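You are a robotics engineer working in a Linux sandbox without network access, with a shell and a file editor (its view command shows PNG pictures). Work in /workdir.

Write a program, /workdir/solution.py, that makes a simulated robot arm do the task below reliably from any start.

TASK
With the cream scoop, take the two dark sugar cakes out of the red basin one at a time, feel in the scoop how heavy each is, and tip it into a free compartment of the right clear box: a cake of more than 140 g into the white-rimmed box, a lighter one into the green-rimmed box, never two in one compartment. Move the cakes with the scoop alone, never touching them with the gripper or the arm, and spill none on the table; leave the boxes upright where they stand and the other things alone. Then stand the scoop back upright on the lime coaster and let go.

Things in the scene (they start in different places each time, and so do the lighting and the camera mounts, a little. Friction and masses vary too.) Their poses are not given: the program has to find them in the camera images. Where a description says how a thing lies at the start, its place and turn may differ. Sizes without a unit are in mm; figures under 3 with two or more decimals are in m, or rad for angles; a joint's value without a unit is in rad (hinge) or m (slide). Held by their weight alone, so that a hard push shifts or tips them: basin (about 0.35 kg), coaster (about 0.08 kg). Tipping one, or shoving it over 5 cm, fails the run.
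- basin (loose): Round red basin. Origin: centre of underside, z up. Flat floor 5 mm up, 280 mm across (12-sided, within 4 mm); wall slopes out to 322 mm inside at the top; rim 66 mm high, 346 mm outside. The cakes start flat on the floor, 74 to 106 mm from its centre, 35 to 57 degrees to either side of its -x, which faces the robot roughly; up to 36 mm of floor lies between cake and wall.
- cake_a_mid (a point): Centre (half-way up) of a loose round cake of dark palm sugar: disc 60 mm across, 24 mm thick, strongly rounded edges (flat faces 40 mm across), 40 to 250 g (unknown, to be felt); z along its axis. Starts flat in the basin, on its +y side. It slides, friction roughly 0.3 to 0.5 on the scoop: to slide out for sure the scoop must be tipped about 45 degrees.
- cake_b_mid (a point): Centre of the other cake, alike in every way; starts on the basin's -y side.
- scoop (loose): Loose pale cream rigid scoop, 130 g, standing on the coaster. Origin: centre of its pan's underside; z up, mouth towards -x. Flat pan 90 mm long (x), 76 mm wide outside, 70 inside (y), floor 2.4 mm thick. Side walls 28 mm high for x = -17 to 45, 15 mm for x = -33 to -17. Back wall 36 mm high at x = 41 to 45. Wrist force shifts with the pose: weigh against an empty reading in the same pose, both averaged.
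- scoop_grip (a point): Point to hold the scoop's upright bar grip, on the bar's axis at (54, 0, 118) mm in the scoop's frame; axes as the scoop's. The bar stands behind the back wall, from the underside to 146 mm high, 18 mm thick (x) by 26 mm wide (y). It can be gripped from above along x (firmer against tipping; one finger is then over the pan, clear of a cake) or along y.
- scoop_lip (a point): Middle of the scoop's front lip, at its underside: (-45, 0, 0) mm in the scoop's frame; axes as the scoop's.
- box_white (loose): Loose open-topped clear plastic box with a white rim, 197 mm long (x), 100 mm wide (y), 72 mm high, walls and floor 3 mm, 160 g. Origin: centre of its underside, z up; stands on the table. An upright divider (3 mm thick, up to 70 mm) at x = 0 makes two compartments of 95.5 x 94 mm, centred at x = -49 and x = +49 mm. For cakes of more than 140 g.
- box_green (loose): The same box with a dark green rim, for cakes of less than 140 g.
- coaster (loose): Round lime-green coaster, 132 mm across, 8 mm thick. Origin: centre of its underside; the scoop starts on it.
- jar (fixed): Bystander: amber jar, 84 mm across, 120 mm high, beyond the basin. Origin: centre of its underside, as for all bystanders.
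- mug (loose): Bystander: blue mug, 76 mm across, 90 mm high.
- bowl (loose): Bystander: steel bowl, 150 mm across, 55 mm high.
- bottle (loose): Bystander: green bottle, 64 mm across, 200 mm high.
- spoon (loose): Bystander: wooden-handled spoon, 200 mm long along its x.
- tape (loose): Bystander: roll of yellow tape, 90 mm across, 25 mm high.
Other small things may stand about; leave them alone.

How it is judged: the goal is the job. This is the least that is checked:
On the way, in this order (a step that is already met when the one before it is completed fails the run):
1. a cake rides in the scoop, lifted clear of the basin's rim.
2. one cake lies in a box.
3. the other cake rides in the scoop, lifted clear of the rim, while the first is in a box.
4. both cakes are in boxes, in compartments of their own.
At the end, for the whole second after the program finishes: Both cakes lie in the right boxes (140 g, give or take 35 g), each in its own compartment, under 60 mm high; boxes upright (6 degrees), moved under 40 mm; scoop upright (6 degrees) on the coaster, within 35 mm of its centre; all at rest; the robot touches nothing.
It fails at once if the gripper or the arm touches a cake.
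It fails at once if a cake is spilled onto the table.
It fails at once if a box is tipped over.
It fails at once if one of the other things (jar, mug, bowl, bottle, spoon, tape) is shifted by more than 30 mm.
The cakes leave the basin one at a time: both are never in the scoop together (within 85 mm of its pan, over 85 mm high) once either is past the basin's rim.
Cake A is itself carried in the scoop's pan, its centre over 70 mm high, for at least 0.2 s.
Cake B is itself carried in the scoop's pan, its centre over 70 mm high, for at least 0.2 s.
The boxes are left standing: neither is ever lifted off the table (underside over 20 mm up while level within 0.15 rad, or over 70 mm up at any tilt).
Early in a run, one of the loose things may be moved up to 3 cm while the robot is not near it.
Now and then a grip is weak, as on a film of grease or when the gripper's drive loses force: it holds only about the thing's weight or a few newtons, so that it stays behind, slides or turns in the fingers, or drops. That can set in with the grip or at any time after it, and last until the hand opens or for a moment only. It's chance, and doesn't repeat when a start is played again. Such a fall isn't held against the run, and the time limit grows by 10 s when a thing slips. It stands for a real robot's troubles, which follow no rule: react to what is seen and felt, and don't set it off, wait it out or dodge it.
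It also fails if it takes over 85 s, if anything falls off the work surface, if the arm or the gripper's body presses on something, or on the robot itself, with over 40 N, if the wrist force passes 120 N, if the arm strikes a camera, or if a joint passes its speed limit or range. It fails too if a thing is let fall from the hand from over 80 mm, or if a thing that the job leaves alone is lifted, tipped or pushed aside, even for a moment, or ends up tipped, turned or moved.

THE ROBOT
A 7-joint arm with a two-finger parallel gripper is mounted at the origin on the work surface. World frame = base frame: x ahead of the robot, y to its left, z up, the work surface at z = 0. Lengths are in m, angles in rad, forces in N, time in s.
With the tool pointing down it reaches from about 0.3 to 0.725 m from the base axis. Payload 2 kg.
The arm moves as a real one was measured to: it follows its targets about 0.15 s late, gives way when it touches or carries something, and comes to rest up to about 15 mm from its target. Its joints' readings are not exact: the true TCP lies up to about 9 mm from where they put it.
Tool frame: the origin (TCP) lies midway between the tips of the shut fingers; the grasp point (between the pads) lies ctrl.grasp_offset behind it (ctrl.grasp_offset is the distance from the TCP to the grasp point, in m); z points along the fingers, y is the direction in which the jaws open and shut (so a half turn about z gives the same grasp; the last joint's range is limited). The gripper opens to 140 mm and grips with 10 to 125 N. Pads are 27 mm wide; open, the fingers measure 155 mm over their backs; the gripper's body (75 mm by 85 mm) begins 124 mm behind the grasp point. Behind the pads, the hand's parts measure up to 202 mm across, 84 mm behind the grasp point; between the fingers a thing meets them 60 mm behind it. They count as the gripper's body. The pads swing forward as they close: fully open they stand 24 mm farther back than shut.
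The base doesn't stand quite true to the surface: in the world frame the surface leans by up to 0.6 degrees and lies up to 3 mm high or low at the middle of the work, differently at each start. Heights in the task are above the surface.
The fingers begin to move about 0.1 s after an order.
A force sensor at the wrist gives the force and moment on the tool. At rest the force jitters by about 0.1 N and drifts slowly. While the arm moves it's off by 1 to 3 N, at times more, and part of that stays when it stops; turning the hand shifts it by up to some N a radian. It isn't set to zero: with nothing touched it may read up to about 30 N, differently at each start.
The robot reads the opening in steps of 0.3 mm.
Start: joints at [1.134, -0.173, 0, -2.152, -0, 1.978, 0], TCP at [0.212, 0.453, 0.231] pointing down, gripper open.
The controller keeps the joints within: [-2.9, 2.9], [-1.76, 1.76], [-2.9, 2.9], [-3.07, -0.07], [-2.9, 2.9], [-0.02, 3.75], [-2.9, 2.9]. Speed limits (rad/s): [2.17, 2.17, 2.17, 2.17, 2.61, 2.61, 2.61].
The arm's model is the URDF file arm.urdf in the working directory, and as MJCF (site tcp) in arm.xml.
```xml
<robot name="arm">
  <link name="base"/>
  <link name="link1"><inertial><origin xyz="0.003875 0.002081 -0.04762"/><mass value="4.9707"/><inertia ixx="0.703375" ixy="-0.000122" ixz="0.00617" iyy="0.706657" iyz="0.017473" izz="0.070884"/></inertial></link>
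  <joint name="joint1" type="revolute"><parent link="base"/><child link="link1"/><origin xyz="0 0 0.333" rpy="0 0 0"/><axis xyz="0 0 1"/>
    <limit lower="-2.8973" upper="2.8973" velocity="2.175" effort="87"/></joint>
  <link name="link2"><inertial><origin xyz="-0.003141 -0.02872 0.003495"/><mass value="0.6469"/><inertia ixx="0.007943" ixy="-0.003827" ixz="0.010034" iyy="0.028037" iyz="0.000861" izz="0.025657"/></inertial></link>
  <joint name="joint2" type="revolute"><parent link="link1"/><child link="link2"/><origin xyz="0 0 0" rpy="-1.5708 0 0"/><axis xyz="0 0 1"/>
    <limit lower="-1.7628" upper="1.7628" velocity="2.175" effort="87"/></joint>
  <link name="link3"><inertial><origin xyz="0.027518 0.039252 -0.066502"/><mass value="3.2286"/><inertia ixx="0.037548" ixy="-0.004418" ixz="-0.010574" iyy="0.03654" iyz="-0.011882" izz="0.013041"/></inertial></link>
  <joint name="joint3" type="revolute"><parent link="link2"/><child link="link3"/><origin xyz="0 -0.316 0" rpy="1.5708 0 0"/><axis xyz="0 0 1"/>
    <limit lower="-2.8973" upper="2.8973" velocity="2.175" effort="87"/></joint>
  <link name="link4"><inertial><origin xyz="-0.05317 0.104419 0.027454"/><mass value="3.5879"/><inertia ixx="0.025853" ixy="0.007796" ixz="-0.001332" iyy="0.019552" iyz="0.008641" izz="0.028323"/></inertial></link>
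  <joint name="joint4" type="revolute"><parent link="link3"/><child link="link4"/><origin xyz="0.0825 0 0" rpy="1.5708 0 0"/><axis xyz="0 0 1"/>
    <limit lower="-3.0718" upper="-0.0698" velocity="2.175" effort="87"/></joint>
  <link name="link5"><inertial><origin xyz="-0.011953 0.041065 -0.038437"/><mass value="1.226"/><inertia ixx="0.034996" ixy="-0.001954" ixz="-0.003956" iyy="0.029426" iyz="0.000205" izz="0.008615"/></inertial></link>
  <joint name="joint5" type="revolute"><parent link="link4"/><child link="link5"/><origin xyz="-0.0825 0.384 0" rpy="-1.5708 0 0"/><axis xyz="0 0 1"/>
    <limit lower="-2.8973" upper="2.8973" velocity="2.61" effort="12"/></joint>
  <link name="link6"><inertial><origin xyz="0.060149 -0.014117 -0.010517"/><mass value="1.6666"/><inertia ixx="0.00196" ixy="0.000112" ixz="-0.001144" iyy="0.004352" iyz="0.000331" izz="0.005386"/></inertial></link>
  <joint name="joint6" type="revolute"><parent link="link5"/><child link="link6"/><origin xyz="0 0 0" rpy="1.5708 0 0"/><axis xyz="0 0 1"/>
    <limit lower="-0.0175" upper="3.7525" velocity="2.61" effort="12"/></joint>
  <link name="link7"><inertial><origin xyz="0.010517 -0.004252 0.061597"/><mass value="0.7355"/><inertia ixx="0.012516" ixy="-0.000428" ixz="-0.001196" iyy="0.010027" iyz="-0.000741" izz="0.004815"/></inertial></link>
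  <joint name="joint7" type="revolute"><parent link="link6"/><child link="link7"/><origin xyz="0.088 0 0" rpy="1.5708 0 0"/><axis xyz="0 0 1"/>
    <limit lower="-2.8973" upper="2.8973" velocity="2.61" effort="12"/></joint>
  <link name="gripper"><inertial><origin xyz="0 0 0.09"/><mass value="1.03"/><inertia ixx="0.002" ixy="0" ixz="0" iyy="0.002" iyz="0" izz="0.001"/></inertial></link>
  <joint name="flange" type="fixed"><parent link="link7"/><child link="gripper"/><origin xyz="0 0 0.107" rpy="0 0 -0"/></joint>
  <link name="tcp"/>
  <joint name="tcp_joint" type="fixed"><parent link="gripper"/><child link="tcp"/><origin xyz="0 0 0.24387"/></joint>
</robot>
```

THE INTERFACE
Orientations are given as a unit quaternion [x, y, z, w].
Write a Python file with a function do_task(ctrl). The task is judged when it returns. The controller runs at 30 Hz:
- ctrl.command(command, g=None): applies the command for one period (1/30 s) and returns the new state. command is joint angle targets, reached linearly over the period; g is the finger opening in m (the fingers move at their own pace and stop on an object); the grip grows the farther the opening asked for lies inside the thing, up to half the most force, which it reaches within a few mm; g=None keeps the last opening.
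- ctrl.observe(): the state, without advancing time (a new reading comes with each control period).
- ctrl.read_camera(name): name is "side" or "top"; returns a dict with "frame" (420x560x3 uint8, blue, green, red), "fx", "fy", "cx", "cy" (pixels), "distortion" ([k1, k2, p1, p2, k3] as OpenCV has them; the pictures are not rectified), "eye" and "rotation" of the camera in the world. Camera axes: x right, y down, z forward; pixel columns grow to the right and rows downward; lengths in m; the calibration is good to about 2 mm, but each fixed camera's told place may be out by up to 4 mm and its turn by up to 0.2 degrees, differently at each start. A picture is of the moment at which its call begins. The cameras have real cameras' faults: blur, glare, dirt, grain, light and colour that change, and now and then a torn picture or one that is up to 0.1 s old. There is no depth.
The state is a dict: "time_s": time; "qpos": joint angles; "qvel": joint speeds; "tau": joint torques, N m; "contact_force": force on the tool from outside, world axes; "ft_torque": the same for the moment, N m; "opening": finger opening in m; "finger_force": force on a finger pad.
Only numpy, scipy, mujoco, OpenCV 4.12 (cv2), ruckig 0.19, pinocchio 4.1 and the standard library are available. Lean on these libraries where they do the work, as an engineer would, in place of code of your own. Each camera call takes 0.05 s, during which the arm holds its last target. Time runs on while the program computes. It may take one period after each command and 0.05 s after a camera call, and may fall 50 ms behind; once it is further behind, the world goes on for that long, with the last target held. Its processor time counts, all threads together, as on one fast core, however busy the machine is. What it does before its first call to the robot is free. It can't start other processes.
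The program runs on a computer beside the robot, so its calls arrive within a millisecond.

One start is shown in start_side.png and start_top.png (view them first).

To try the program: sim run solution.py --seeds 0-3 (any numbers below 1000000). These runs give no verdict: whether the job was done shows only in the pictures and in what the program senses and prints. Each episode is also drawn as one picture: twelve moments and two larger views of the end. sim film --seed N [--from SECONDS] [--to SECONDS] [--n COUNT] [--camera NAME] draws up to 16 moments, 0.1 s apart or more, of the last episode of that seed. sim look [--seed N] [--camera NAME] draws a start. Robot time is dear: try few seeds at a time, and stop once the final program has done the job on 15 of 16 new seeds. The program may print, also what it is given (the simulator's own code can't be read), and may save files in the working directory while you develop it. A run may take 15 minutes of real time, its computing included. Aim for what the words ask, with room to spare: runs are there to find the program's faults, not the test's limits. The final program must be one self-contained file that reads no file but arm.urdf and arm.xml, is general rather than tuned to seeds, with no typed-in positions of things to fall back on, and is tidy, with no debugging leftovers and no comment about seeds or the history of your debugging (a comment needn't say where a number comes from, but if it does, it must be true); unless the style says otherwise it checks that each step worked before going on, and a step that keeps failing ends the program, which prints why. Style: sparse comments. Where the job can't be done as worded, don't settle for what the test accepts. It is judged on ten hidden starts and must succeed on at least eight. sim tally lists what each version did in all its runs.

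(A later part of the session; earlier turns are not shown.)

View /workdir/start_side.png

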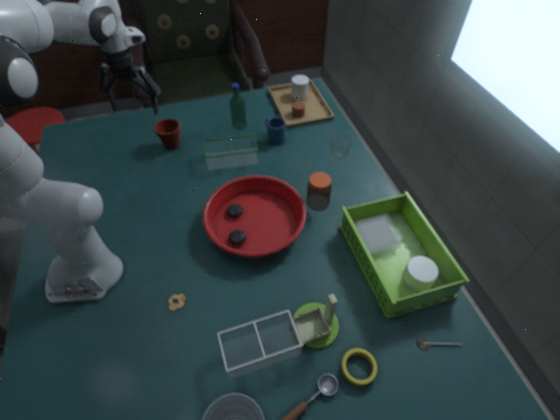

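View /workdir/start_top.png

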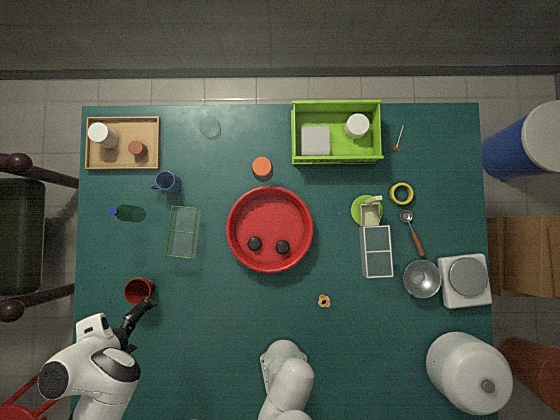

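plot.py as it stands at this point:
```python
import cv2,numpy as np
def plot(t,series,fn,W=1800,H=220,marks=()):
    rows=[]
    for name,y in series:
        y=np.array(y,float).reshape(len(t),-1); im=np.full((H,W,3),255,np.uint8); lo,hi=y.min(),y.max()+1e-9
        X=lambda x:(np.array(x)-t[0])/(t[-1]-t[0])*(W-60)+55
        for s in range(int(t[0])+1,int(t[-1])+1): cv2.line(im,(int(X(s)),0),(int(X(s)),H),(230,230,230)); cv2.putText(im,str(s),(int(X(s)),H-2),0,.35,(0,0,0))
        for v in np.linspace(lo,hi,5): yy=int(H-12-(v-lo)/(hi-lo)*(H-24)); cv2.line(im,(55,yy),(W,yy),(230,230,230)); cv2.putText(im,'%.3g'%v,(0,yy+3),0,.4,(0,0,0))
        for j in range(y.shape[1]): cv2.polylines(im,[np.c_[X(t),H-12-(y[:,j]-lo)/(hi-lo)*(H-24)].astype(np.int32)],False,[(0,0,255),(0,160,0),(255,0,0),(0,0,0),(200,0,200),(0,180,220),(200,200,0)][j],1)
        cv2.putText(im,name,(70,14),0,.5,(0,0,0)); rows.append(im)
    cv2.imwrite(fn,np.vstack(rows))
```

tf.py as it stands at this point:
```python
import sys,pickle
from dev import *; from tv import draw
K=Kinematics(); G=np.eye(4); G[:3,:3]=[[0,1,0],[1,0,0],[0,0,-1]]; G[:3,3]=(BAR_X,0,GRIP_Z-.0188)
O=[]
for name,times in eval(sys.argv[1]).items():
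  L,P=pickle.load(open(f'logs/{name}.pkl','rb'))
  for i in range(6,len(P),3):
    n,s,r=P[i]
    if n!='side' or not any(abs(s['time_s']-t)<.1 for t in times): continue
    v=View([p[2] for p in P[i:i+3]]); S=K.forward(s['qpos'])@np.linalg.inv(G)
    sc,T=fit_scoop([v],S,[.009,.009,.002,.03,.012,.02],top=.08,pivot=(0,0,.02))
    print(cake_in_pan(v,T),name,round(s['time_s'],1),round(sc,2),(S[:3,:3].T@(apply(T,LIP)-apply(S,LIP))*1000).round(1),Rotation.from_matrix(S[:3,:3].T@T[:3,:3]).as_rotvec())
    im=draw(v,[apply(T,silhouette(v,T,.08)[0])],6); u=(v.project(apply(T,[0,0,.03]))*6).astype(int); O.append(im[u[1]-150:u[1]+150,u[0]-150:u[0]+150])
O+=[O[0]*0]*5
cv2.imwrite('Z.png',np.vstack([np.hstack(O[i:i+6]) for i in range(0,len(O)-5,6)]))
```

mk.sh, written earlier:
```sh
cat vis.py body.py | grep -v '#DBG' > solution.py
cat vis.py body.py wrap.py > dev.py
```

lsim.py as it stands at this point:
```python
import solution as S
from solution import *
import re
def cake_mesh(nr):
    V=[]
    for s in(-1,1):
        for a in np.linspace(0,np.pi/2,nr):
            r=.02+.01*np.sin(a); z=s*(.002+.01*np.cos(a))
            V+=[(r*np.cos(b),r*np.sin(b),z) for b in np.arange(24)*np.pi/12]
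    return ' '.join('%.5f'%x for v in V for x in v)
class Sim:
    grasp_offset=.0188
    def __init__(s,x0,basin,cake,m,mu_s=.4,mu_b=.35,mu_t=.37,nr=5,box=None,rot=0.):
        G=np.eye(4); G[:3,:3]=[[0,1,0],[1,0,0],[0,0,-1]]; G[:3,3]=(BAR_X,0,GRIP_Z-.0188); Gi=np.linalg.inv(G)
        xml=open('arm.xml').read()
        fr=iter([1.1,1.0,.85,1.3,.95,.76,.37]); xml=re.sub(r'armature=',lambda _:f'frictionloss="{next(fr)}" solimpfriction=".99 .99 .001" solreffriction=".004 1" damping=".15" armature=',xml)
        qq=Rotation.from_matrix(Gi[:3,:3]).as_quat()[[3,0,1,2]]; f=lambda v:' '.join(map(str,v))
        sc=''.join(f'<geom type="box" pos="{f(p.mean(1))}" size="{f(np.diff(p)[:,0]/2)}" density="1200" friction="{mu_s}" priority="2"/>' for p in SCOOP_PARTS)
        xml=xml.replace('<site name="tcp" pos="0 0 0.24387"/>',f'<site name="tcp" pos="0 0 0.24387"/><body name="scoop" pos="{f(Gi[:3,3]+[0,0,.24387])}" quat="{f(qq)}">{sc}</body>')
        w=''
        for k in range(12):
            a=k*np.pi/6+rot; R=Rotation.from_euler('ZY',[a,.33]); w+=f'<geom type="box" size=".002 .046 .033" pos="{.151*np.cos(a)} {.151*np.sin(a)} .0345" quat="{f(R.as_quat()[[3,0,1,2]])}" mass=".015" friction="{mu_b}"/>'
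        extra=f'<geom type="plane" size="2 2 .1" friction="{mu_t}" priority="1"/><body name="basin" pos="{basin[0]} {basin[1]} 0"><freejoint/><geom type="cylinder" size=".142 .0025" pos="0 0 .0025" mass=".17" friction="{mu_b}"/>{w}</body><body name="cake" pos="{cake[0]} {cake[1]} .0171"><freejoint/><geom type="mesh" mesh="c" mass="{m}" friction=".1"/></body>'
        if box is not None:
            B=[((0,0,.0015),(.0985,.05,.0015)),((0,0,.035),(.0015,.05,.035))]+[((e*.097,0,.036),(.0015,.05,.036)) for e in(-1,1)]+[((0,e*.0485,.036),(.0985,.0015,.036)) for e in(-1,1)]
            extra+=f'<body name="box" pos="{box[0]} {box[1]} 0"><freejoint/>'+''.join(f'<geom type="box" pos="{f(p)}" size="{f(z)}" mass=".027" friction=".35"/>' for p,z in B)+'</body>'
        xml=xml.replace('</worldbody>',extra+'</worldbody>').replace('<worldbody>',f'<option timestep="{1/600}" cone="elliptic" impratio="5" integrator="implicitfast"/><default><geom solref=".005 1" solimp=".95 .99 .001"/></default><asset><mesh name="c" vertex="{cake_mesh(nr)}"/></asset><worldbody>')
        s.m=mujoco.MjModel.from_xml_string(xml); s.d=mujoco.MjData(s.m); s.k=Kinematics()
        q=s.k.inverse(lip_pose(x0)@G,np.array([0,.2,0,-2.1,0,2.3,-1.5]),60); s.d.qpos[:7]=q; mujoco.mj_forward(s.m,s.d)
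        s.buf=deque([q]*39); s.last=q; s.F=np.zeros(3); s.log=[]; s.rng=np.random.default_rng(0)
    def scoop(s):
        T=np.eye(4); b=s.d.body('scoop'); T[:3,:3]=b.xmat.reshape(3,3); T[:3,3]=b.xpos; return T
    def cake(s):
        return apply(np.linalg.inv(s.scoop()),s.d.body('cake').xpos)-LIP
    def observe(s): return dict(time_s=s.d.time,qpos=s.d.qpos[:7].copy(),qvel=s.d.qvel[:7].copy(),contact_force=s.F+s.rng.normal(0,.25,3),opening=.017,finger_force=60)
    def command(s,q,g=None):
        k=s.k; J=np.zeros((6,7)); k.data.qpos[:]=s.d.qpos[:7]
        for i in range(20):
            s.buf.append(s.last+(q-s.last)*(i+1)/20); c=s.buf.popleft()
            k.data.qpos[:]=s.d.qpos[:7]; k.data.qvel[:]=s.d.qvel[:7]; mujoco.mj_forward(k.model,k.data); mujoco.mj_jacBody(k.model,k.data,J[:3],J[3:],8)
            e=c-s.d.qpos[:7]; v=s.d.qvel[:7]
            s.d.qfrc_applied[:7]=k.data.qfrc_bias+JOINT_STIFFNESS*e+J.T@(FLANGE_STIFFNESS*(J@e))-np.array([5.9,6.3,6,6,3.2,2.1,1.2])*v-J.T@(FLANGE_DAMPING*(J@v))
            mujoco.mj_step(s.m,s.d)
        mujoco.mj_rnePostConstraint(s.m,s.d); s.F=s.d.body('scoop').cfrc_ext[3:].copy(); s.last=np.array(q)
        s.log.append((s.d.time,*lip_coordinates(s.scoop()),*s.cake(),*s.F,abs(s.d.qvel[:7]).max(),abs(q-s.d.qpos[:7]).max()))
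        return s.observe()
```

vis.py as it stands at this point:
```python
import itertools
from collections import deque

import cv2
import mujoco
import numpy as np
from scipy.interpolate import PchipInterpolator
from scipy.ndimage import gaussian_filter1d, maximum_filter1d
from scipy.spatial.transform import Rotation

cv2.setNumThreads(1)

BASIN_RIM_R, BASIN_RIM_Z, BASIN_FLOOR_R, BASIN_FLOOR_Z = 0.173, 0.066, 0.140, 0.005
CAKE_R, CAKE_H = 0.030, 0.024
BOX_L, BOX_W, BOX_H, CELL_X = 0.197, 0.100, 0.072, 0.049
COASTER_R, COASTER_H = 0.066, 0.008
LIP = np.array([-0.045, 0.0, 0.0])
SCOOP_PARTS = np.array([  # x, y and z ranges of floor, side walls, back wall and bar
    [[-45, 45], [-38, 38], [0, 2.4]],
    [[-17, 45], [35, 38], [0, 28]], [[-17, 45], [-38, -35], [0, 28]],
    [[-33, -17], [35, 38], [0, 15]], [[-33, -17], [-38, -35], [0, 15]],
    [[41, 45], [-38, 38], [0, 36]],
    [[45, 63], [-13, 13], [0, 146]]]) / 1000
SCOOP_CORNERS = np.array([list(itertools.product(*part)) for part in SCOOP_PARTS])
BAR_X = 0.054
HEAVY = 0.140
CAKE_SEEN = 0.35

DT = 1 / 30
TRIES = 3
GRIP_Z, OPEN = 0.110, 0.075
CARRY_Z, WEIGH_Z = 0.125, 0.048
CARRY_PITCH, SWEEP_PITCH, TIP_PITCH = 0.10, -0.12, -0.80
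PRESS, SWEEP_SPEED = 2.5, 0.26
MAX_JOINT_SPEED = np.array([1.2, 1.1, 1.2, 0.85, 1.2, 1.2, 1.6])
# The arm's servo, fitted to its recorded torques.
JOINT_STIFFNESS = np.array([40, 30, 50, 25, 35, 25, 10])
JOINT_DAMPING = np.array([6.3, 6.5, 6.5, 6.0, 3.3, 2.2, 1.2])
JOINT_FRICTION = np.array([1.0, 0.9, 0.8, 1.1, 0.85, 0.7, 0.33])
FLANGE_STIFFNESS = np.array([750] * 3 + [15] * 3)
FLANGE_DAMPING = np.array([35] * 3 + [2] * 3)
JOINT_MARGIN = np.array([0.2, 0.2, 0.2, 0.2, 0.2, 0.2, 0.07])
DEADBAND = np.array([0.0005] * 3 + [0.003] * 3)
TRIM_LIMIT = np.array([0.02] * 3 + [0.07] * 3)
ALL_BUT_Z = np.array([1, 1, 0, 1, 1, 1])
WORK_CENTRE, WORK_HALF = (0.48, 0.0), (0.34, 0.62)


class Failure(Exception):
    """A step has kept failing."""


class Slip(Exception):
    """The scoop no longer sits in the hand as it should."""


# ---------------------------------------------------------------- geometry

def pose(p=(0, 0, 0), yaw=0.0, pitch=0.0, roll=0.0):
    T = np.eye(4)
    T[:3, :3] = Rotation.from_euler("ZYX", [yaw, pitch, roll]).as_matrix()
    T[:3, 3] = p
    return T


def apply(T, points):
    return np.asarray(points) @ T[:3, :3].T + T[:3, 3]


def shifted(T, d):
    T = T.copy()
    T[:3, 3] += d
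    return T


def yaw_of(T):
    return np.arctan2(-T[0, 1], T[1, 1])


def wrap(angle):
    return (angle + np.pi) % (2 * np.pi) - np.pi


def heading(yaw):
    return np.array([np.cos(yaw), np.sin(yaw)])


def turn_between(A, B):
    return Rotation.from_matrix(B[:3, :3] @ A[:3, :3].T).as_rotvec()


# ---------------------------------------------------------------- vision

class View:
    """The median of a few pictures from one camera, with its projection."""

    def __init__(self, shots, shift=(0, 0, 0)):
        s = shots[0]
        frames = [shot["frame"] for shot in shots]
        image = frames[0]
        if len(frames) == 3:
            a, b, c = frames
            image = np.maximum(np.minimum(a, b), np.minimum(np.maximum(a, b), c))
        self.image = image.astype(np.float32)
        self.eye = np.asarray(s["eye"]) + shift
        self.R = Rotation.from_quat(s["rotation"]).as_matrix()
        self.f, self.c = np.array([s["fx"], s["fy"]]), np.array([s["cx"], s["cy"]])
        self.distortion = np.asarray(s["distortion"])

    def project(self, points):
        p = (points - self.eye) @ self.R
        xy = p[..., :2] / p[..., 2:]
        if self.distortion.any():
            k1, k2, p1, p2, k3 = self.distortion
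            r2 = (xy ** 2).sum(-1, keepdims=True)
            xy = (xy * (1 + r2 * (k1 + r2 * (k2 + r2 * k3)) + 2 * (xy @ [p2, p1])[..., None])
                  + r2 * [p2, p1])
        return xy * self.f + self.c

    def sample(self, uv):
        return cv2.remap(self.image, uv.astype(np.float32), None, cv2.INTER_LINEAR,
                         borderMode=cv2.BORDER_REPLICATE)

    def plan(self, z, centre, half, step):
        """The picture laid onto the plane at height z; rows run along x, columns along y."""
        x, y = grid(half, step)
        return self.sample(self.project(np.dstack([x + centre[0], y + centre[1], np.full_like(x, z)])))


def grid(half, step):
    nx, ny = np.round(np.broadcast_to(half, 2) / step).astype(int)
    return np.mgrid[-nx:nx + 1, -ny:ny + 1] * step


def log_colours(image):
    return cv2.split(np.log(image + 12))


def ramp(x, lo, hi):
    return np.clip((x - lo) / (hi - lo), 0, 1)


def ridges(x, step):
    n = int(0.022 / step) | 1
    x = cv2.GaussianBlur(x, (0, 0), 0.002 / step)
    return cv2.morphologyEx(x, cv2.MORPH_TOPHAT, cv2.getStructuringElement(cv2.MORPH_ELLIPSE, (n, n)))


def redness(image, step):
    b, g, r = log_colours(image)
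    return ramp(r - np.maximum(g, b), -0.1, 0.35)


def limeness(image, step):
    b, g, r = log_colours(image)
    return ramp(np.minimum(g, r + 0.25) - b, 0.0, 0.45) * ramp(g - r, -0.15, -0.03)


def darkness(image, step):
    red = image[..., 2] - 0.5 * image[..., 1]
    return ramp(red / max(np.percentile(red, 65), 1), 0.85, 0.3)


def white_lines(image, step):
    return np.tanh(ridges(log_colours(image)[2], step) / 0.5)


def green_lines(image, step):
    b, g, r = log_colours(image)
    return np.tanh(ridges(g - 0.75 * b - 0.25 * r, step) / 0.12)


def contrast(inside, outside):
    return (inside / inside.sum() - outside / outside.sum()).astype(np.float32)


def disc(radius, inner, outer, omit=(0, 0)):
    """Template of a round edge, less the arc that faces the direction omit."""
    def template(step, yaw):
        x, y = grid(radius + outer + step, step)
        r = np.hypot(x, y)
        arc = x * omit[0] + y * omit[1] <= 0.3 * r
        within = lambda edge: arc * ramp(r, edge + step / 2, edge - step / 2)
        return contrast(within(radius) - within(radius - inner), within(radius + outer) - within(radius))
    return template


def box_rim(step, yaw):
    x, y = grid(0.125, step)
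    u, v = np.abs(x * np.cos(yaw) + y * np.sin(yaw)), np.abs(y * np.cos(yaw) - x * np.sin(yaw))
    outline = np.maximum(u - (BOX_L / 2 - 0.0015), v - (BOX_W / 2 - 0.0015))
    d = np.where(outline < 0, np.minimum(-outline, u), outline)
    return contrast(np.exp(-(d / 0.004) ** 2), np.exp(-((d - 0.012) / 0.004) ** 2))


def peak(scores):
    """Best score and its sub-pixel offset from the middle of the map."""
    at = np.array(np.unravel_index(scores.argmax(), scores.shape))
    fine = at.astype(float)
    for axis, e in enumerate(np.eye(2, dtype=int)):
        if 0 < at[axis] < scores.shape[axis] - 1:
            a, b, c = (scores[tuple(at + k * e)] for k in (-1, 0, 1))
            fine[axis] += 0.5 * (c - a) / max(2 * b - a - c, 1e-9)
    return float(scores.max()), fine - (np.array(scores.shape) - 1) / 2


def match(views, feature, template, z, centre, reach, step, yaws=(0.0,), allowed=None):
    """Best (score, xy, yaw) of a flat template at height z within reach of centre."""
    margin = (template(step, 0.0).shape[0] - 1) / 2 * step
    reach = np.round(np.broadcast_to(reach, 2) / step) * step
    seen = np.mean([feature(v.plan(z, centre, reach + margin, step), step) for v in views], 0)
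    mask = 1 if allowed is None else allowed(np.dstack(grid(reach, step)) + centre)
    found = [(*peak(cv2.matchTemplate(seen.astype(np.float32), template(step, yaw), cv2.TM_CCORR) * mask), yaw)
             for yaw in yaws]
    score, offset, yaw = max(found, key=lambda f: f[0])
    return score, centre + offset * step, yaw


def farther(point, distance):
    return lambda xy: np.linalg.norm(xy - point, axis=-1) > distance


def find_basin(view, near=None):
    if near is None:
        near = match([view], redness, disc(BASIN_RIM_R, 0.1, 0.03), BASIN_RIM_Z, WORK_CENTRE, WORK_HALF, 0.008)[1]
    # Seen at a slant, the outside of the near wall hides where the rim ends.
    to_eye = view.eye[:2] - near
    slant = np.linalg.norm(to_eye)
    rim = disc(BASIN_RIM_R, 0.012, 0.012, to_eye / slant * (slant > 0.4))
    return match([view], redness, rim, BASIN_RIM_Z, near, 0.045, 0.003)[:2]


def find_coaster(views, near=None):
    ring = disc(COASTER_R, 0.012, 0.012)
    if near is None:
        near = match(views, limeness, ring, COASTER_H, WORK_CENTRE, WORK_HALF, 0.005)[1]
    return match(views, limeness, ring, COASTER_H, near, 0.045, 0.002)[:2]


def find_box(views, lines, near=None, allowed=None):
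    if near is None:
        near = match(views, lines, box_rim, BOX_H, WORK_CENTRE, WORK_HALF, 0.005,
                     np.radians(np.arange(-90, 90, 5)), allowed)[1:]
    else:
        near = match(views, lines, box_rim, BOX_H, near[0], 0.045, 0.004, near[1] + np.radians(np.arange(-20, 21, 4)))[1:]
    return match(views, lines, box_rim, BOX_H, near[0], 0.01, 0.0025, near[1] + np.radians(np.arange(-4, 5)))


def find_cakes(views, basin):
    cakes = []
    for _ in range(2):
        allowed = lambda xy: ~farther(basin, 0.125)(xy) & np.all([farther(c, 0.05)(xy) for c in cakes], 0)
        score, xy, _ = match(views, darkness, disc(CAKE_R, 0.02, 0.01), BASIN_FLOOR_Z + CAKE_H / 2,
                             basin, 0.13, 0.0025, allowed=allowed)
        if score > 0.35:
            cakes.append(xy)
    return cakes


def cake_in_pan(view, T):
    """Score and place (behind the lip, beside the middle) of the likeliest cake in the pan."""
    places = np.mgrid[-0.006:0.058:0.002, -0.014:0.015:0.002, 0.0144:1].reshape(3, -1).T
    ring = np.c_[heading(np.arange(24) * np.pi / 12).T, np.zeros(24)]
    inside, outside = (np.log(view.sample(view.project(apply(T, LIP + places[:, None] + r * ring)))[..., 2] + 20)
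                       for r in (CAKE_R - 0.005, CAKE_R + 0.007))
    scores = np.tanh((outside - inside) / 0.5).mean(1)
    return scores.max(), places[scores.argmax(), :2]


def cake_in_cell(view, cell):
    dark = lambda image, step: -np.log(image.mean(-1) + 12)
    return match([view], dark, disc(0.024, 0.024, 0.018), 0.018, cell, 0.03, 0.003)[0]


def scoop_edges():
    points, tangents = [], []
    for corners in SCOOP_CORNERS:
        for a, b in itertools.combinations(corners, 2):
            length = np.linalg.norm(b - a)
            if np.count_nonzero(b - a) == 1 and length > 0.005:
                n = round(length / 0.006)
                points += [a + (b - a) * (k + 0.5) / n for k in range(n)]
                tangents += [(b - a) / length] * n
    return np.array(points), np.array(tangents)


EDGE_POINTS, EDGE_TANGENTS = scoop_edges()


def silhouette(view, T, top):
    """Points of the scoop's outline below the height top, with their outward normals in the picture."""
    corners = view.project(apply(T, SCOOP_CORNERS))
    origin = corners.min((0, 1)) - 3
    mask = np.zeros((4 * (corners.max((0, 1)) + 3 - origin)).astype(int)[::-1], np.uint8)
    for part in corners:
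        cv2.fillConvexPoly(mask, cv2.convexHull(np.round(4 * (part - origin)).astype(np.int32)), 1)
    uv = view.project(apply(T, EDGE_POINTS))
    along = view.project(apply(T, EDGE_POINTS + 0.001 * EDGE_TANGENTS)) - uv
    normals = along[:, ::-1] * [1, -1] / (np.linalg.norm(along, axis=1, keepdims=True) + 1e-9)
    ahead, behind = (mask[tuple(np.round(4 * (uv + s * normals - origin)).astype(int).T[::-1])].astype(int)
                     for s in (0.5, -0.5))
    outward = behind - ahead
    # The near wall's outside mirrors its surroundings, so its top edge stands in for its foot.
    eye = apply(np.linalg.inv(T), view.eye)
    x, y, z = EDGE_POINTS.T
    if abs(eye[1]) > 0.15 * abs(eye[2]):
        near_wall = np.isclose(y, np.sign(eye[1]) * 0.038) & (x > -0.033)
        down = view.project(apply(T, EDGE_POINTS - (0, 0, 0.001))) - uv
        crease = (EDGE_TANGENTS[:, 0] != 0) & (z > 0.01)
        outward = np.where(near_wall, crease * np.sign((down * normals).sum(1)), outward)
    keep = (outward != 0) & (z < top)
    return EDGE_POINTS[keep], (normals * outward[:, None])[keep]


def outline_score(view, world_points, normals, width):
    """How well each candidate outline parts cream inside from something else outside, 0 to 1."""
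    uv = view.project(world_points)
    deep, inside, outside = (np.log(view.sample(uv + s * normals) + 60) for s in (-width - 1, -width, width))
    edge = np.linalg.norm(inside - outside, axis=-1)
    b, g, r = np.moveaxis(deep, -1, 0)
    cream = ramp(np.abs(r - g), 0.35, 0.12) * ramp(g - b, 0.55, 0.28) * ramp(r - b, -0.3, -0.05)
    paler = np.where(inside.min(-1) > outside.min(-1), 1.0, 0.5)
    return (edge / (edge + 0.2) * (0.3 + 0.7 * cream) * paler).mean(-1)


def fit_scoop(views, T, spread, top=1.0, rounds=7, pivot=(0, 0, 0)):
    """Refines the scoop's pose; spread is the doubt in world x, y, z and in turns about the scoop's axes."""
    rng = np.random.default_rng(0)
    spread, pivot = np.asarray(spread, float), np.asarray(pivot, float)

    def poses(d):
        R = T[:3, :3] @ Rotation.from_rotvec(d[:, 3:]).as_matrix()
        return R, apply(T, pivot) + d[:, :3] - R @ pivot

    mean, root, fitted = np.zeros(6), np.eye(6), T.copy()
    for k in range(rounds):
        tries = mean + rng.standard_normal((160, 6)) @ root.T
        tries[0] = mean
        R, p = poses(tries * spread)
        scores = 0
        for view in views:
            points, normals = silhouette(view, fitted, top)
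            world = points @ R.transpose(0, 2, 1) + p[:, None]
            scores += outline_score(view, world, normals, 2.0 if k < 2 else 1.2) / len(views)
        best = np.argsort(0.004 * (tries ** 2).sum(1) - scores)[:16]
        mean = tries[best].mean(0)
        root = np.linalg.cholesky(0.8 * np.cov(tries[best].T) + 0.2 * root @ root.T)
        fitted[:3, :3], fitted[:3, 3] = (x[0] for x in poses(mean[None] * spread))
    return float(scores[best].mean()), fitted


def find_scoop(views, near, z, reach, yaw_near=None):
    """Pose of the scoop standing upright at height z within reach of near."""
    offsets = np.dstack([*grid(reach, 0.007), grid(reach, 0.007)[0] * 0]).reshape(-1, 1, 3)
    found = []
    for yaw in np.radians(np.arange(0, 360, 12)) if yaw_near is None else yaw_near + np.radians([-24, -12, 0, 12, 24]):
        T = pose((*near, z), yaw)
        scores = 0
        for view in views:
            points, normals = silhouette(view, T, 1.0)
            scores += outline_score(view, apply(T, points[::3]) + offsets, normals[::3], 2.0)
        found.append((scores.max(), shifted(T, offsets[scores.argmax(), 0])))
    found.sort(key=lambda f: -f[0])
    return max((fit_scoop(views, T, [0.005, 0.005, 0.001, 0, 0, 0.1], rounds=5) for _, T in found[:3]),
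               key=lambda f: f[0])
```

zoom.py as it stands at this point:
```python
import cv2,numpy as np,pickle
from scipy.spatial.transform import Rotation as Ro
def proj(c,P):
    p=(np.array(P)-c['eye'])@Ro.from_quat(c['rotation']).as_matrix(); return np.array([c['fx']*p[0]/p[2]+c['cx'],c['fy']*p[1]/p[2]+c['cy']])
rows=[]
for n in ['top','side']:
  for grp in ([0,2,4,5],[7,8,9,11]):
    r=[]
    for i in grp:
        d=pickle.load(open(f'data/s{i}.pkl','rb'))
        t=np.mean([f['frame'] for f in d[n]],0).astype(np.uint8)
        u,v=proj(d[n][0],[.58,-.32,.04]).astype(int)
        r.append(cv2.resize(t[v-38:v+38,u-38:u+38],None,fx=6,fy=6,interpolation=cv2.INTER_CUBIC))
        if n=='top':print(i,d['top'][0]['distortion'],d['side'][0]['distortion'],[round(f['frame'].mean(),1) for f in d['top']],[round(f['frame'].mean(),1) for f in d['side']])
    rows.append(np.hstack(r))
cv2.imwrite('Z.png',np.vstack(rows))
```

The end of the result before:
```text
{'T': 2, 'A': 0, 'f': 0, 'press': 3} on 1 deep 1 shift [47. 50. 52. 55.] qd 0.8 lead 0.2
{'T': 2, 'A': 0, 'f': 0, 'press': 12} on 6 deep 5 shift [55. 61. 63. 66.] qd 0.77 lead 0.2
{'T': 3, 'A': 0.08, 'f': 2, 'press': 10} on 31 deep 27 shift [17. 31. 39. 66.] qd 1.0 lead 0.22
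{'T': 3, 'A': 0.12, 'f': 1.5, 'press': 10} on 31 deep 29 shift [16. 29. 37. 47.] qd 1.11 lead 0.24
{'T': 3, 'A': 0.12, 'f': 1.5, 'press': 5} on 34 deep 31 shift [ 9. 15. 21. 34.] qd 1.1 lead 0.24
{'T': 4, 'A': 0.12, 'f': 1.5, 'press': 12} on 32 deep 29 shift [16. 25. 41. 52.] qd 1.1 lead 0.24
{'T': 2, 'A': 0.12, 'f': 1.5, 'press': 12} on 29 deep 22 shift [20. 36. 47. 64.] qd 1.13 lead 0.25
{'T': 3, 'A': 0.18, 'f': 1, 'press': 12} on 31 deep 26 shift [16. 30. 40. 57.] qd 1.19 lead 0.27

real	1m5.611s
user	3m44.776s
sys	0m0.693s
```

```bash
cd /workdir; python - <<'E'
s=open('lsim.py').read()
s=s.replace('''friction="{mu_s}" priority="2"/>' for p''','''friction=".1"/>' for p''').replace('''mass="{m}" friction=".1"/>''','''mass="{m}" friction="{mu_s}"/>''').replace('mass=".17"','mass="{.17+extra_m}"').replace("rot=0.):","rot=0.,extra_m=0,tc=.005):").replace('solref=".005 1"','solref="{tc} 1"')
open('lsim.py','w').write(s)
E
cat > st5.py <<'E'
from lsim import *
from multiprocessing import Pool
def trial(P,seed,ret=False):
    r=np.random.default_rng(seed); b=np.array([r.uniform(.5,.6),r.uniform(-.05,.06)]); a=r.choice([-1,1])*r.uniform(.4,.9); ah=-heading(a); rc=r.uniform(.074,.106)
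    rot=r.uniform(0,.5); rc=P.get('rc',rc)
    c=b+rc*ah; m=P.get('m',r.choice([.17,.21,.25])); lat=r.normal(0,P.get('lat',.002)); side=np.array([-ah[1],ah[0]])
    st=np.r_[c-(.03+P.get('gap',.015))*ah+lat*side,.005,a,P.get('pitch',-.1)]
    mb=P.get('mb',r.uniform(.14,.23))
    s=Sim(st+[0,0,.04,0,0],b,c,m,P.get('mu',r.uniform(.33,.48)),mb,mb+r.uniform(.01,.05),nr=P.get('nr',r.choice([4,5,6])),rot=rot,extra_m=P.get('xm',0),tc=P.get('tc',.005)); arm=Arm(s)
    arm.grip=pose(-LIP*0,0,0,r.normal(0,P.get('roll',.008)))@arm.grip
    arm.move((st+[0,0,.012,0,0],.8)); free=arm.touch_down(.04)
    press=P.get('press',2.5); x0=arm.lip_target(); rs=(x0[:2]-b)@ah; end=P.get('end',.135)+r.normal(0,.002)
    def pr(k=.00008): arm.trim[2]+=k*np.clip(arm.state['contact_force'][2]-free[2]-press,-8,8)
    def go(r0,r1,T,A=0,f=0):
      for t in np.arange(DT,T+DT,DT):
        u=min(t/T,1); x=x0.copy(); x[:2]+=ah*(r0+(r1-r0)*(u-np.sin(2*np.pi*u)/(2*np.pi)*.3)-rs); x[3]+=A*np.sin(2*np.pi*f*t)*min(1,t/.3,max(T-t,0)/.3); pr(); arm.step(arm.tool_for(x),trim=ALL_BUT_Z*.3)
    if 'v' in P:
      go(rs,rs,.5); dist=end-rs; T=1.875*dist/P['v']
      for t in np.arange(DT,T+.2,DT):
        x=x0.copy(); u=smooth(t/T); x[:2]+=ah*dist*u; arm.step(arm.tool_for(x),trim=0)
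    else:
      go(rs,.08,.9); go(.08,end,P['T'],P.get('A',0),P.get('f',0)); arm.wait(.1)
    x=arm.lip_target(); up=np.r_[x[:2]-.004*ah,.048,a,.1]; d0=s.cake()[0]; arm.move((up,.9)); arm.wait(.3)
    ck=s.cake(); sh=np.linalg.norm(s.d.body('basin').xpos[:2]-b)
    if ret: return s,st
    return m,ck[0],ck[1],ck[2],sh,max(l[-2] for l in s.log),max(l[-1] for l in s.log),d0
def run(P,n=40):
    with Pool(4) as p: R=np.array(p.starmap(trial,[(P,i) for i in range(n)]))
    on=(R[:,3]>.01)&(R[:,1]>.003)
    print(P,'on',on.sum(),'deep',(on&(R[:,1]>.01)).sum(),'shift',(np.percentile(R[:,4],[0,50,80,90,100])*1000).round(0),'qd',R[:,5].max().round(2),'lead',R[:,6].max().round(2),flush=True); return R
if __name__=='__main__':
  for tc in(.005,.012):
   for nr in(3,4,5,8):
    for P in [dict(T=1.4,press=7,m=.215,mu=.33,mb=.155,xm=.1),dict(T=1.2,press=3,m=.165,mu=.38,mb=.21),dict(v=.26,m=.165,mu=.38,mb=.21,end=.14),dict(v=.26,m=.211,mu=.36,mb=.155,xm=.06,end=.14)]: run(dict(P,nr=nr,tc=tc),8)
E
time python st5.py
python - <<'E'
import pickle
from dev import *
L,marks,pics,b,d,G,T=pickle.load(open('e1.pkl','rb'))
print([find_basin(View(pics[n][0]['side']),b)[1] for n in('pre','swept','W2')])
E
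```

```text
{'T': 1.4, 'press': 7, 'm': 0.215, 'mu': 0.33, 'mb': 0.155, 'xm': 0.1, 'nr': 3, 'tc': 0.005} on 5 deep 5 shift [ 1.  9. 44. 44. 45.] qd 0.75 lead 0.18
{'T': 1.2, 'press': 3, 'm': 0.165, 'mu': 0.38, 'mb': 0.21, 'nr': 3, 'tc': 0.005} on 7 deep 7 shift [ 2.  3.  9. 20. 42.] qd 0.74 lead 0.18
{'v': 0.26, 'm': 0.165, 'mu': 0.38, 'mb': 0.21, 'end': 0.14, 'nr': 3, 'tc': 0.005} on 8 deep 8 shift [3. 5. 6. 7. 8.] qd 0.85 lead 0.2
{'v': 0.26, 'm': 0.211, 'mu': 0.36, 'mb': 0.155, 'xm': 0.06, 'end': 0.14, 'nr': 3, 'tc': 0.005} on 8 deep 5 shift [ 3. 12. 17. 18. 19.] qd 0.84 lead 0.2
{'T': 1.4, 'press': 7, 'm': 0.215, 'mu': 0.33, 'mb': 0.155, 'xm': 0.1, 'nr': 4, 'tc': 0.005} on 0 deep 0 shift [46. 49. 50. 52. 53.] qd 0.76 lead 0.19
{'T': 1.2, 'press': 3, 'm': 0.165, 'mu': 0.38, 'mb': 0.21, 'nr': 4, 'tc': 0.005} on 0 deep 0 shift [44. 46. 47. 48. 50.] qd 0.75 lead 0.18
{'v': 0.26, 'm': 0.165, 'mu': 0.38, 'mb': 0.21, 'end': 0.14, 'nr': 4, 'tc': 0.005} on 8 deep 8 shift [ 7.  8. 10. 11. 12.] qd 0.85 lead 0.2
{'v': 0.26, 'm': 0.211, 'mu': 0.36, 'mb': 0.155, 'xm': 0.06, 'end': 0.14, 'nr': 4, 'tc': 0.005} on 5 deep 0 shift [11. 20. 23. 26. 30.] qd 0.85 lead 0.2
{'T': 1.4, 'press': 7, 'm': 0.215, 'mu': 0.33, 'mb': 0.155, 'xm': 0.1, 'nr': 5, 'tc': 0.005} on 0 deep 0 shift [26. 48. 48. 49. 53.] qd 0.75 lead 0.19
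{'T': 1.2, 'press': 3, 'm': 0.165, 'mu': 0.38, 'mb': 0.21, 'nr': 5, 'tc': 0.005} on 1 deep 1 shift [ 2. 43. 46. 48. 50.] qd 0.75 lead 0.18
{'v': 0.26, 'm': 0.165, 'mu': 0.38, 'mb': 0.21, 'end': 0.14, 'nr': 5, 'tc': 0.005} on 8 deep 8 shift [5. 6. 7. 7. 7.] qd 0.85 lead 0.2
{'v': 0.26, 'm': 0.211, 'mu': 0.36, 'mb': 0.155, 'xm': 0.06, 'end': 0.14, 'nr': 5, 'tc': 0.005} on 8 deep 5 shift [ 5. 12. 16. 17. 20.] qd 0.85 lead 0.2
{'T': 1.4, 'press': 7, 'm': 0.215, 'mu': 0.33, 'mb': 0.155, 'xm': 0.1, 'nr': 8, 'tc': 0.005} on 0 deep 0 shift [40. 48. 49. 51. 53.] qd 0.76 lead 0.19
{'T': 1.2, 'press': 3, 'm': 0.165, 'mu': 0.38, 'mb': 0.21, 'nr': 8, 'tc': 0.005} on 0 deep 0 shift [29. 47. 48. 48. 49.] qd 0.75 lead 0.18
{'v': 0.26, 'm': 0.165, 'mu': 0.38, 'mb': 0.21, 'end': 0.14, 'nr': 8, 'tc': 0.005} on 8 deep 8 shift [ 6.  8.  9.  9. 10.] qd 0.85 lead 0.2
{'v': 0.26, 'm': 0.211, 'mu': 0.36, 'mb': 0.155, 'xm': 0.06, 'end': 0.14, 'nr': 8, 'tc': 0.005} on 7 deep 3 shift [ 8. 17. 20. 22. 25.] qd 0.85 lead 0.2
{'T': 1.4, 'press': 7, 'm': 0.215, 'mu': 0.33, 'mb': 0.155, 'xm': 0.1, 'nr': 3, 'tc': 0.012} on 5 deep 5 shift [ 1.  5. 44. 45. 45.] qd 0.75 lead 0.19
{'T': 1.2, 'press': 3, 'm': 0.165, 'mu': 0.38, 'mb': 0.21, 'nr': 3, 'tc': 0.012} on 5 deep 5 shift [ 1.  3. 31. 40. 42.] qd 0.75 lead 0.18
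{'v': 0.26, 'm': 0.165, 'mu': 0.38, 'mb': 0.21, 'end': 0.14, 'nr': 3, 'tc': 0.012} on 8 deep 8 shift [2. 4. 6. 6. 7.] qd 0.84 lead 0.2
{'v': 0.26, 'm': 0.211, 'mu': 0.36, 'mb': 0.155, 'xm': 0.06, 'end': 0.14, 'nr': 3, 'tc': 0.012} on 8 deep 4 shift [ 4. 14. 16. 17. 19.] qd 0.84 lead 0.2
{'T': 1.4, 'press': 7, 'm': 0.215, 'mu': 0.33, 'mb': 0.155, 'xm': 0.1, 'nr': 4, 'tc': 0.012} on 0 deep 0 shift [45. 48. 50. 51. 51.] qd 0.76 lead 0.19
{'T': 1.2, 'press': 3, 'm': 0.165, 'mu': 0.38, 'mb': 0.21, 'nr': 4, 'tc': 0.012} on 0 deep 0 shift [44. 46. 47. 47. 49.] qd 0.75 lead 0.18
{'v': 0.26, 'm': 0.165, 'mu': 0.38, 'mb': 0.21, 'end': 0.14, 'nr': 4, 'tc': 0.012} on 8 deep 6 shift [ 7.  9. 14. 15. 15.] qd 0.84 lead 0.2
{'v': 0.26, 'm': 0.211, 'mu': 0.36, 'mb': 0.155, 'xm': 0.06, 'end': 0.14, 'nr': 4, 'tc': 0.012} on 3 deep 0 shift [12. 23. 26. 28. 30.] qd 0.84 lead 0.2
{'T': 1.4, 'press': 7, 'm': 0.215, 'mu': 0.33, 'mb': 0.155, 'xm': 0.1, 'nr': 5, 'tc': 0.012} on 0 deep 0 shift [40. 47. 49. 50. 51.] qd 0.75 lead 0.19
{'T': 1.2, 'press': 3, 'm': 0.165, 'mu': 0.38, 'mb': 0.21, 'nr': 5, 'tc': 0.012} on 1 deep 0 shift [11. 45. 46. 47. 50.] qd 0.75 lead 0.18
{'v': 0.26, 'm': 0.165, 'mu': 0.38, 'mb': 0.21, 'end': 0.14, 'nr': 5, 'tc': 0.012} on 8 deep 8 shift [3. 5. 7. 7. 8.] qd 0.84 lead 0.2
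{'v': 0.26, 'm': 0.211, 'mu': 0.36, 'mb': 0.155, 'xm': 0.06, 'end': 0.14, 'nr': 5, 'tc': 0.012} on 8 deep 4 shift [ 6. 12. 18. 20. 21.] qd 0.84 lead 0.2
{'T': 1.4, 'press': 7, 'm': 0.215, 'mu': 0.33, 'mb': 0.155, 'xm': 0.1, 'nr': 8, 'tc': 0.012} on 0 deep 0 shift [42. 48. 50. 51. 52.] qd 0.76 lead 0.19
{'T': 1.2, 'press': 3, 'm': 0.165, 'mu': 0.38, 'mb': 0.21, 'nr': 8, 'tc': 0.012} on 0 deep 0 shift [44. 47. 47. 48. 49.] qd 0.76 lead 0.18
{'v': 0.26, 'm': 0.165, 'mu': 0.38, 'mb': 0.21, 'end': 0.14, 'nr': 8, 'tc': 0.012} on 8 deep 8 shift [ 4.  8. 10. 11. 12.] qd 0.84 lead 0.2
{'v': 0.26, 'm': 0.211, 'mu': 0.36, 'mb': 0.155, 'xm': 0.06, 'end': 0.14, 'nr': 8, 'tc': 0.012} on 5 deep 3 shift [ 7. 16. 24. 25. 28.] qd 0.85 lead 0.2
[array([0.604, 0.028]), array([0.604, 0.028]), array([0.604, 0.028])]

real	0m41.161s
user	1m49.015s
sys	0m1.839s
```

```bash
cd /workdir; cat > an2.py <<'E'
import sys,pickle
from dev import *; from plot import *
K=Kinematics(); G=np.eye(4); G[:3,:3]=[[0,1,0],[1,0,0],[0,0,-1]]; G[:3,3]=(BAR_X,0,GRIP_Z-.0188)
O=[]
for name,t0,t1 in eval(sys.argv[1]):
    L=pickle.load(open(name,'rb'))[0]; L=[l for l in L if t0<=l['time_s']<=t1]
    t=[l['time_s'] for l in L]; g=lambda k:np.array([l[k] for l in L])
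    X=np.array([lip_coordinates(K.forward(l['qpos'])@np.linalg.inv(G)) for l in L]); R=pose(yaw=X[0,3])[:3,:3]
    F=(g('contact_force')-g('contact_force')[:3].mean(0))@R; M=(g('ft_torque')-g('ft_torque')[:3].mean(0))@R; P=(X[:,:3]-X[0,:3])@R
    plot(t,[('F',F),('M',M),('along',-P[:,0]),('lat',P[:,1]),('z',P[:,2]),('pitch',X[:,4])],'P.png',W=450,H=170); O.append(cv2.imread('P.png'))
cv2.imwrite('P.png',np.hstack(O))
E
python an2.py "[('e1.pkl',29.3,33),('logs/28032.pkl',35.5,36.8),('logs/28032.pkl',41.3,42.4),('logs/78976.pkl',13.7,15)]"
```

View /workdir/P.png

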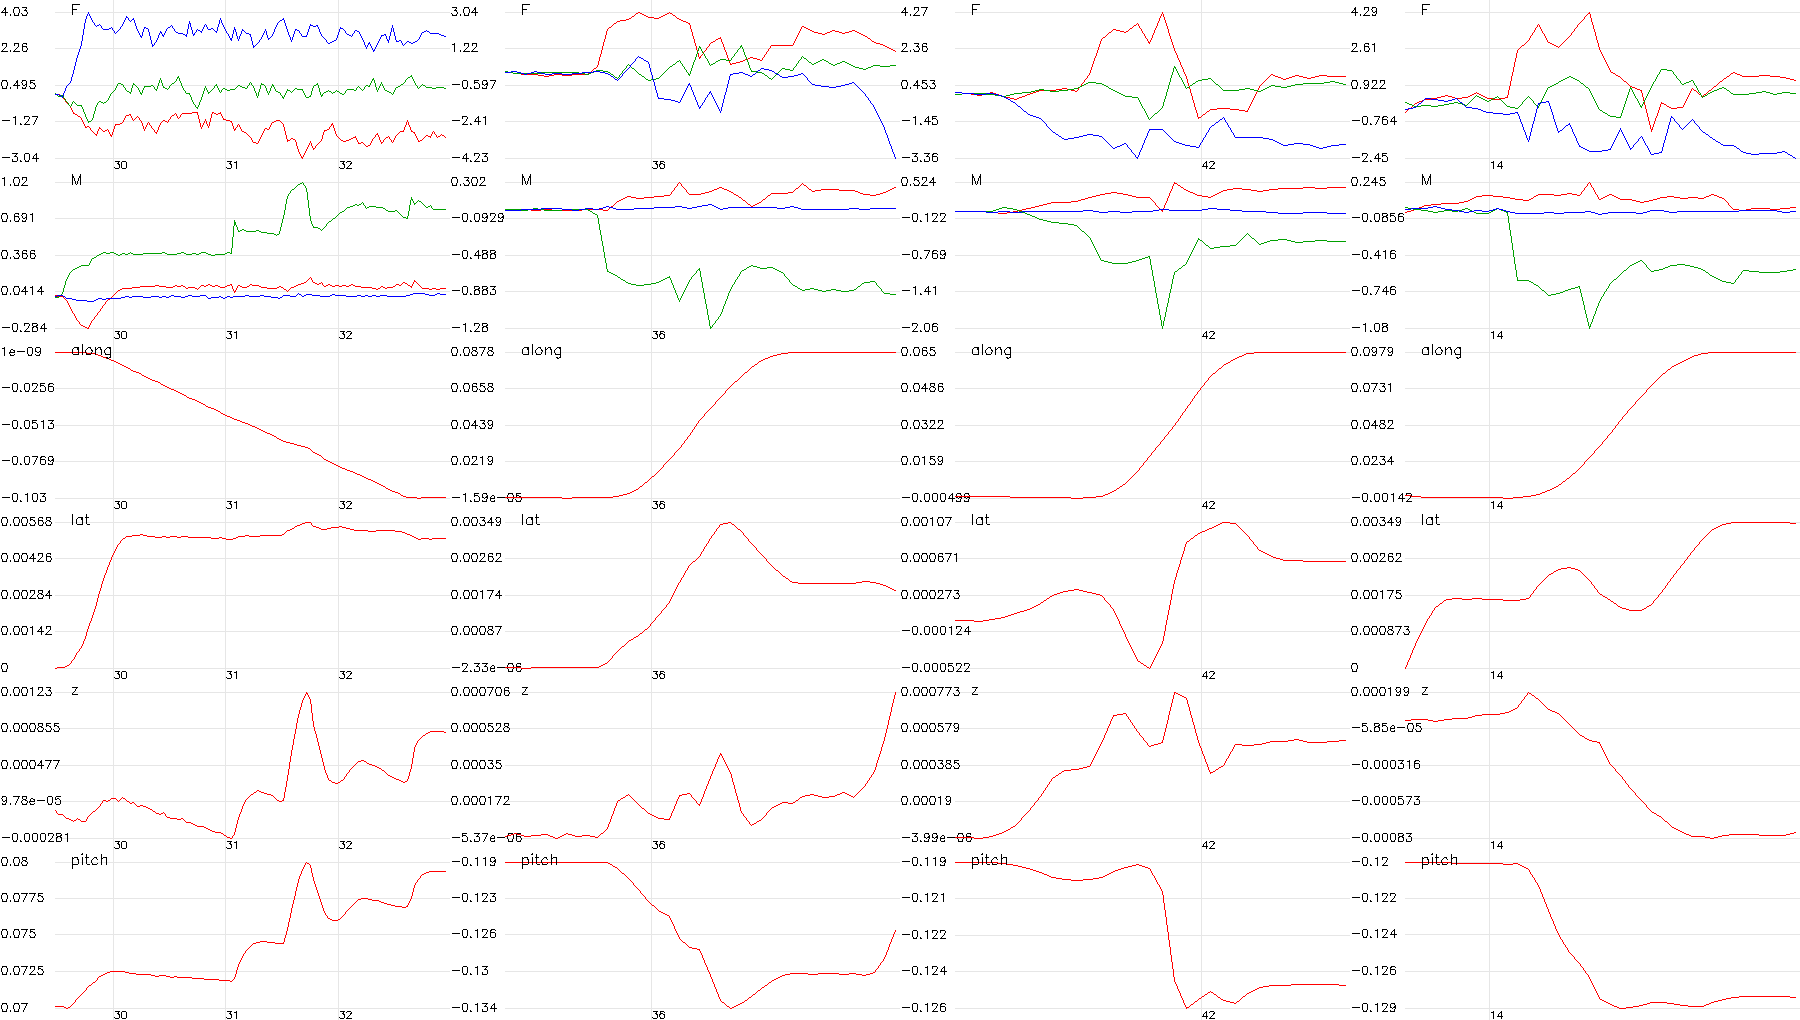

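```bash
cd /workdir; python - <<'E'
s=open('st5.py').read()
s=s.replace("      go(rs,.08,.9); go(.08,end,P['T'],P.get('A',0),P.get('f',0)); arm.wait(.1)","""      go(rs,.08,.9); mid=P.get('mid',end); go(.08,mid,P['T'],P.get('A',0),P.get('f',0))
      if 'mid' in P: press=P.get('p2',3); go(mid,end,P['T2'])
      arm.wait(.1)""")
s=s[:s.index("if __name__")]+'''if __name__=='__main__':
    for P in [dict(v=.26,end=.14),dict(v=.26,end=.14,rc=.108,gap=.025),dict(v=.32,end=.14,rc=.108,gap=.03),dict(v=.32,end=.14,rc=.108,gap=.03,press=10),dict(T=3,A=.12,f=1.5,press=5),dict(T=3,A=.12,f=1.5,press=10),dict(T=3,A=.12,f=1.5,press=16),dict(T=3,A=.08,f=2,press=10),dict(T=3,A=.16,f=1,press=10),
      dict(T=2,A=.12,f=1.5,press=10,mid=.1,T2=.6),dict(T=2,A=.12,f=1.5,press=10,mid=.1,T2=1,p2=10),dict(T=2,A=.12,f=1.5,press=16,mid=.1,T2=.35),dict(T=2,A=.16,f=1,press=14,mid=.1,T2=.35)]: run(P)
'''
open('st5.py','w').write(s)
E
time python st5.py
```

```text
{'v': 0.26, 'end': 0.14} on 19 deep 11 shift [ 5. 23. 37. 46. 53.] qd 0.89 lead 0.21
{'v': 0.26, 'end': 0.14, 'rc': 0.108, 'gap': 0.025} on 24 deep 13 shift [ 3. 20. 32. 39. 51.] qd 0.87 lead 0.2
{'v': 0.32, 'end': 0.14, 'rc': 0.108, 'gap': 0.03} on 27 deep 16 shift [ 3. 18. 29. 36. 51.] qd 1.06 lead 0.24
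{'v': 0.32, 'end': 0.14, 'rc': 0.108, 'gap': 0.03, 'press': 10} on 33 deep 25 shift [ 5. 13. 24. 28. 41.] qd 1.06 lead 0.25
{'T': 3, 'A': 0.12, 'f': 1.5, 'press': 5} on 32 deep 27 shift [ 1.  8. 16. 51. 58.] qd 1.11 lead 0.24
{'T': 3, 'A': 0.12, 'f': 1.5, 'press': 10} on 35 deep 32 shift [ 3.  8. 16. 30. 53.] qd 1.1 lead 0.24
{'T': 3, 'A': 0.12, 'f': 1.5, 'press': 16} on 39 deep 37 shift [ 5. 11. 15. 17. 38.] qd 1.09 lead 0.24
{'T': 3, 'A': 0.08, 'f': 2, 'press': 10} on 35 deep 30 shift [ 3. 10. 19. 28. 57.] qd 0.99 lead 0.22
{'T': 3, 'A': 0.16, 'f': 1, 'press': 10} on 34 deep 33 shift [ 2. 10. 13. 35. 55.] qd 1.02 lead 0.23
{'T': 2, 'A': 0.12, 'f': 1.5, 'press': 10, 'mid': 0.1, 'T2': 0.6} on 30 deep 25 shift [ 1.  9. 24. 51. 56.] qd 1.07 lead 0.24
{'T': 2, 'A': 0.12, 'f': 1.5, 'press': 10, 'mid': 0.1, 'T2': 1, 'p2': 10} on 30 deep 27 shift [ 1. 10. 30. 53. 58.] qd 1.07 lead 0.24
{'T': 2, 'A': 0.12, 'f': 1.5, 'press': 16, 'mid': 0.1, 'T2': 0.35} on 38 deep 34 shift [ 4. 10. 15. 19. 56.] qd 1.07 lead 0.24
{'T': 2, 'A': 0.16, 'f': 1, 'press': 14, 'mid': 0.1, 'T2': 0.35} on 38 deep 32 shift [ 3. 10. 17. 22. 59.] qd 1.01 lead 0.23

real	1m21.292s
user	4m50.903s
sys	0m1.106s
```

```bash
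cd /workdir; python - <<'E'
s=open('vis.py').read()
a=s.index('def find_cakes'); b=s.index('def cake_in_cell')
s=s[:a]+'''def best_cake(view, centres):
    """Score and index of the centre at which the picture best shows the dark outline of a flat cake."""
    to_eye = view.eye - centres.mean(0)
    slant = to_eye[:2] / to_eye[2]
    normals = heading(np.arange(32) * np.pi / 16).T
    lean = (normals @ slant)[:, None]
    # The rounded edge, thrown onto the level plane through the centre along the line of sight.
    outline = 0.02 * normals + 0.01 * (normals + lean * slant) / np.hypot(1, lean) + 0.002 * np.sign(lean) * slant
    inside, outside = (np.log(view.sample(view.project(centres[:, None] + np.c_[outline + d * normals, 0 * lean]))
                              [..., 2] + 20) for d in (-0.005, 0.005))
    scores = np.tanh((outside - inside) / 0.5).mean(1)
    return scores.max(), scores.argmax()


def find_cakes(views, basin):
    z = BASIN_FLOOR_Z + CAKE_H / 2
    cakes = []
    for _ in range(2):
        allowed = lambda xy: ~farther(basin, 0.125)(xy) & np.all([farther(c, 0.05)(xy) for c in cakes], 0)
        _, xy, _ = match(views, darkness, disc(CAKE_R, 0.02, 0.01), z, basin, 0.13, 0.004, allowed=allowed)
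        centres = np.mgrid[-0.01:0.0101:0.001, -0.01:0.0101:0.001, 0:1].reshape(3, -1).T + (*xy, z)
        score, best = best_cake(views[-1], centres)
        print("   cake", round(score, 2), centres[best, :2])  #DBG
        if score > CAKE_SEEN:
            cakes.append(centres[best, :2])
    return cakes


def cake_in_pan(view, T):
    """How far the centre of the cake in the pan lies behind the lip, or None if there is none."""
    places = np.mgrid[-0.006:0.058:0.002, -0.014:0.015:0.002, 0.0144:1].reshape(3, -1).T
    score, best = best_cake(view, apply(T, LIP + places))
    print("   pan", round(score, 2), places[best, :2])  #DBG
    return places[best, 0] if score > CAKE_SEEN else None


'''+s[b:]
open('vis.py','w').write(s)
E
sh mk.sh; python - <<'E'
import pickle
from dev import *
import dev
for i in range(12):
    d=pickle.load(open(f'data/s{i}.pkl','rb')); o=[]
    for n in('top','side'):
        v=View(d[n][:3]); b=find_basin(v)[1]; dev.print=lambda *a:o.append(a[1]); c=np.array(sorted(find_cakes([v],b),key=lambda c:c[1]))-b; o.append(c)
    print(i,o[0:2],o[3:5],((o[5]-o[2])*1000).round(1).ravel())
E
python tf.py "{28032:[9.7,16.9,23,28.8,31.5,35.1,38.5,44.2,50.3,57.7],78976:[16.8,21,28.5,31.2,34.9,42.7,48.4],68064:[16.3,20.9,26.7]}" | grep pan | tr '\n' ';'
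```

```text
0 [0.65, 0.51] [0.83, 0.58] [ 0.1 -0.4  1.3  3.7]
1 [0.94, 0.92] [0.82, 0.69] [1.3 3.  1.8 3. ]
2 [0.95, 0.79] [0.8, 0.52] [0.8 4.1 1.1 5.5]
3 [0.91, 0.9] [0.81, 0.63] [ 0.3 -0.8 -0.2 -0.1]
4 [0.89, 0.91] [0.82, 0.72] [ 0.7  0.1  1.3 -0.1]
5 [0.93, 0.8] [0.61, 0.54] [-1.  -1.4 -1.1  2.5]
6 [0.94, 0.92] [0.75, 0.78] [0.5 1.  2.1 1.3]
7 [0.94, 0.94] [0.79, 0.74] [-1.3 -1.2 -1.9 -1.4]
8 [0.95, 0.76] [0.78, 0.85] [1.1 2.3 1.6 2.9]
9 [0.91, 0.79] [0.82, 0.59] [1.8 2.6 1.5 1.8]
10 [0.95, 0.9] [0.71, 0.68] [ 1.5  0.1  2.5 -0.6]
11 [0.78, 0.76] [0.74, 0.8] [2.  2.2 1.5 0.8]
   pan 0.16 [0.052 0.008];   pan 0.69 [0.016 0.004];   pan 0.39 [0.014 0.006];   pan 0.03 [-0.006  0.008];   pan 0.1 [0.056 0.012];   pan 0.1 [0.048 0.012];   pan 0.11 [0.056 0.012];   pan 0.8 [ 0.01  -0.002];   pan 0.76 [ 0.008 -0.002];   pan 0.17 [0.056 0.008];   pan 0.64 [0.02  0.004];   pan 0.57 [0.024 0.002];   pan 0.19 [-0.006 -0.014];   pan 0.18 [-0.006 -0.012];   pan 0.17 [-0.006 -0.002];   pan 0.39 [0.018 0.01 ];   pan 0.03 [ 0.046 -0.002];   pan 0.52 [0.022 0.004];   pan 0.4 [0.016 0.01 ];   pan 0.1 [ 0.056 -0.004];
```

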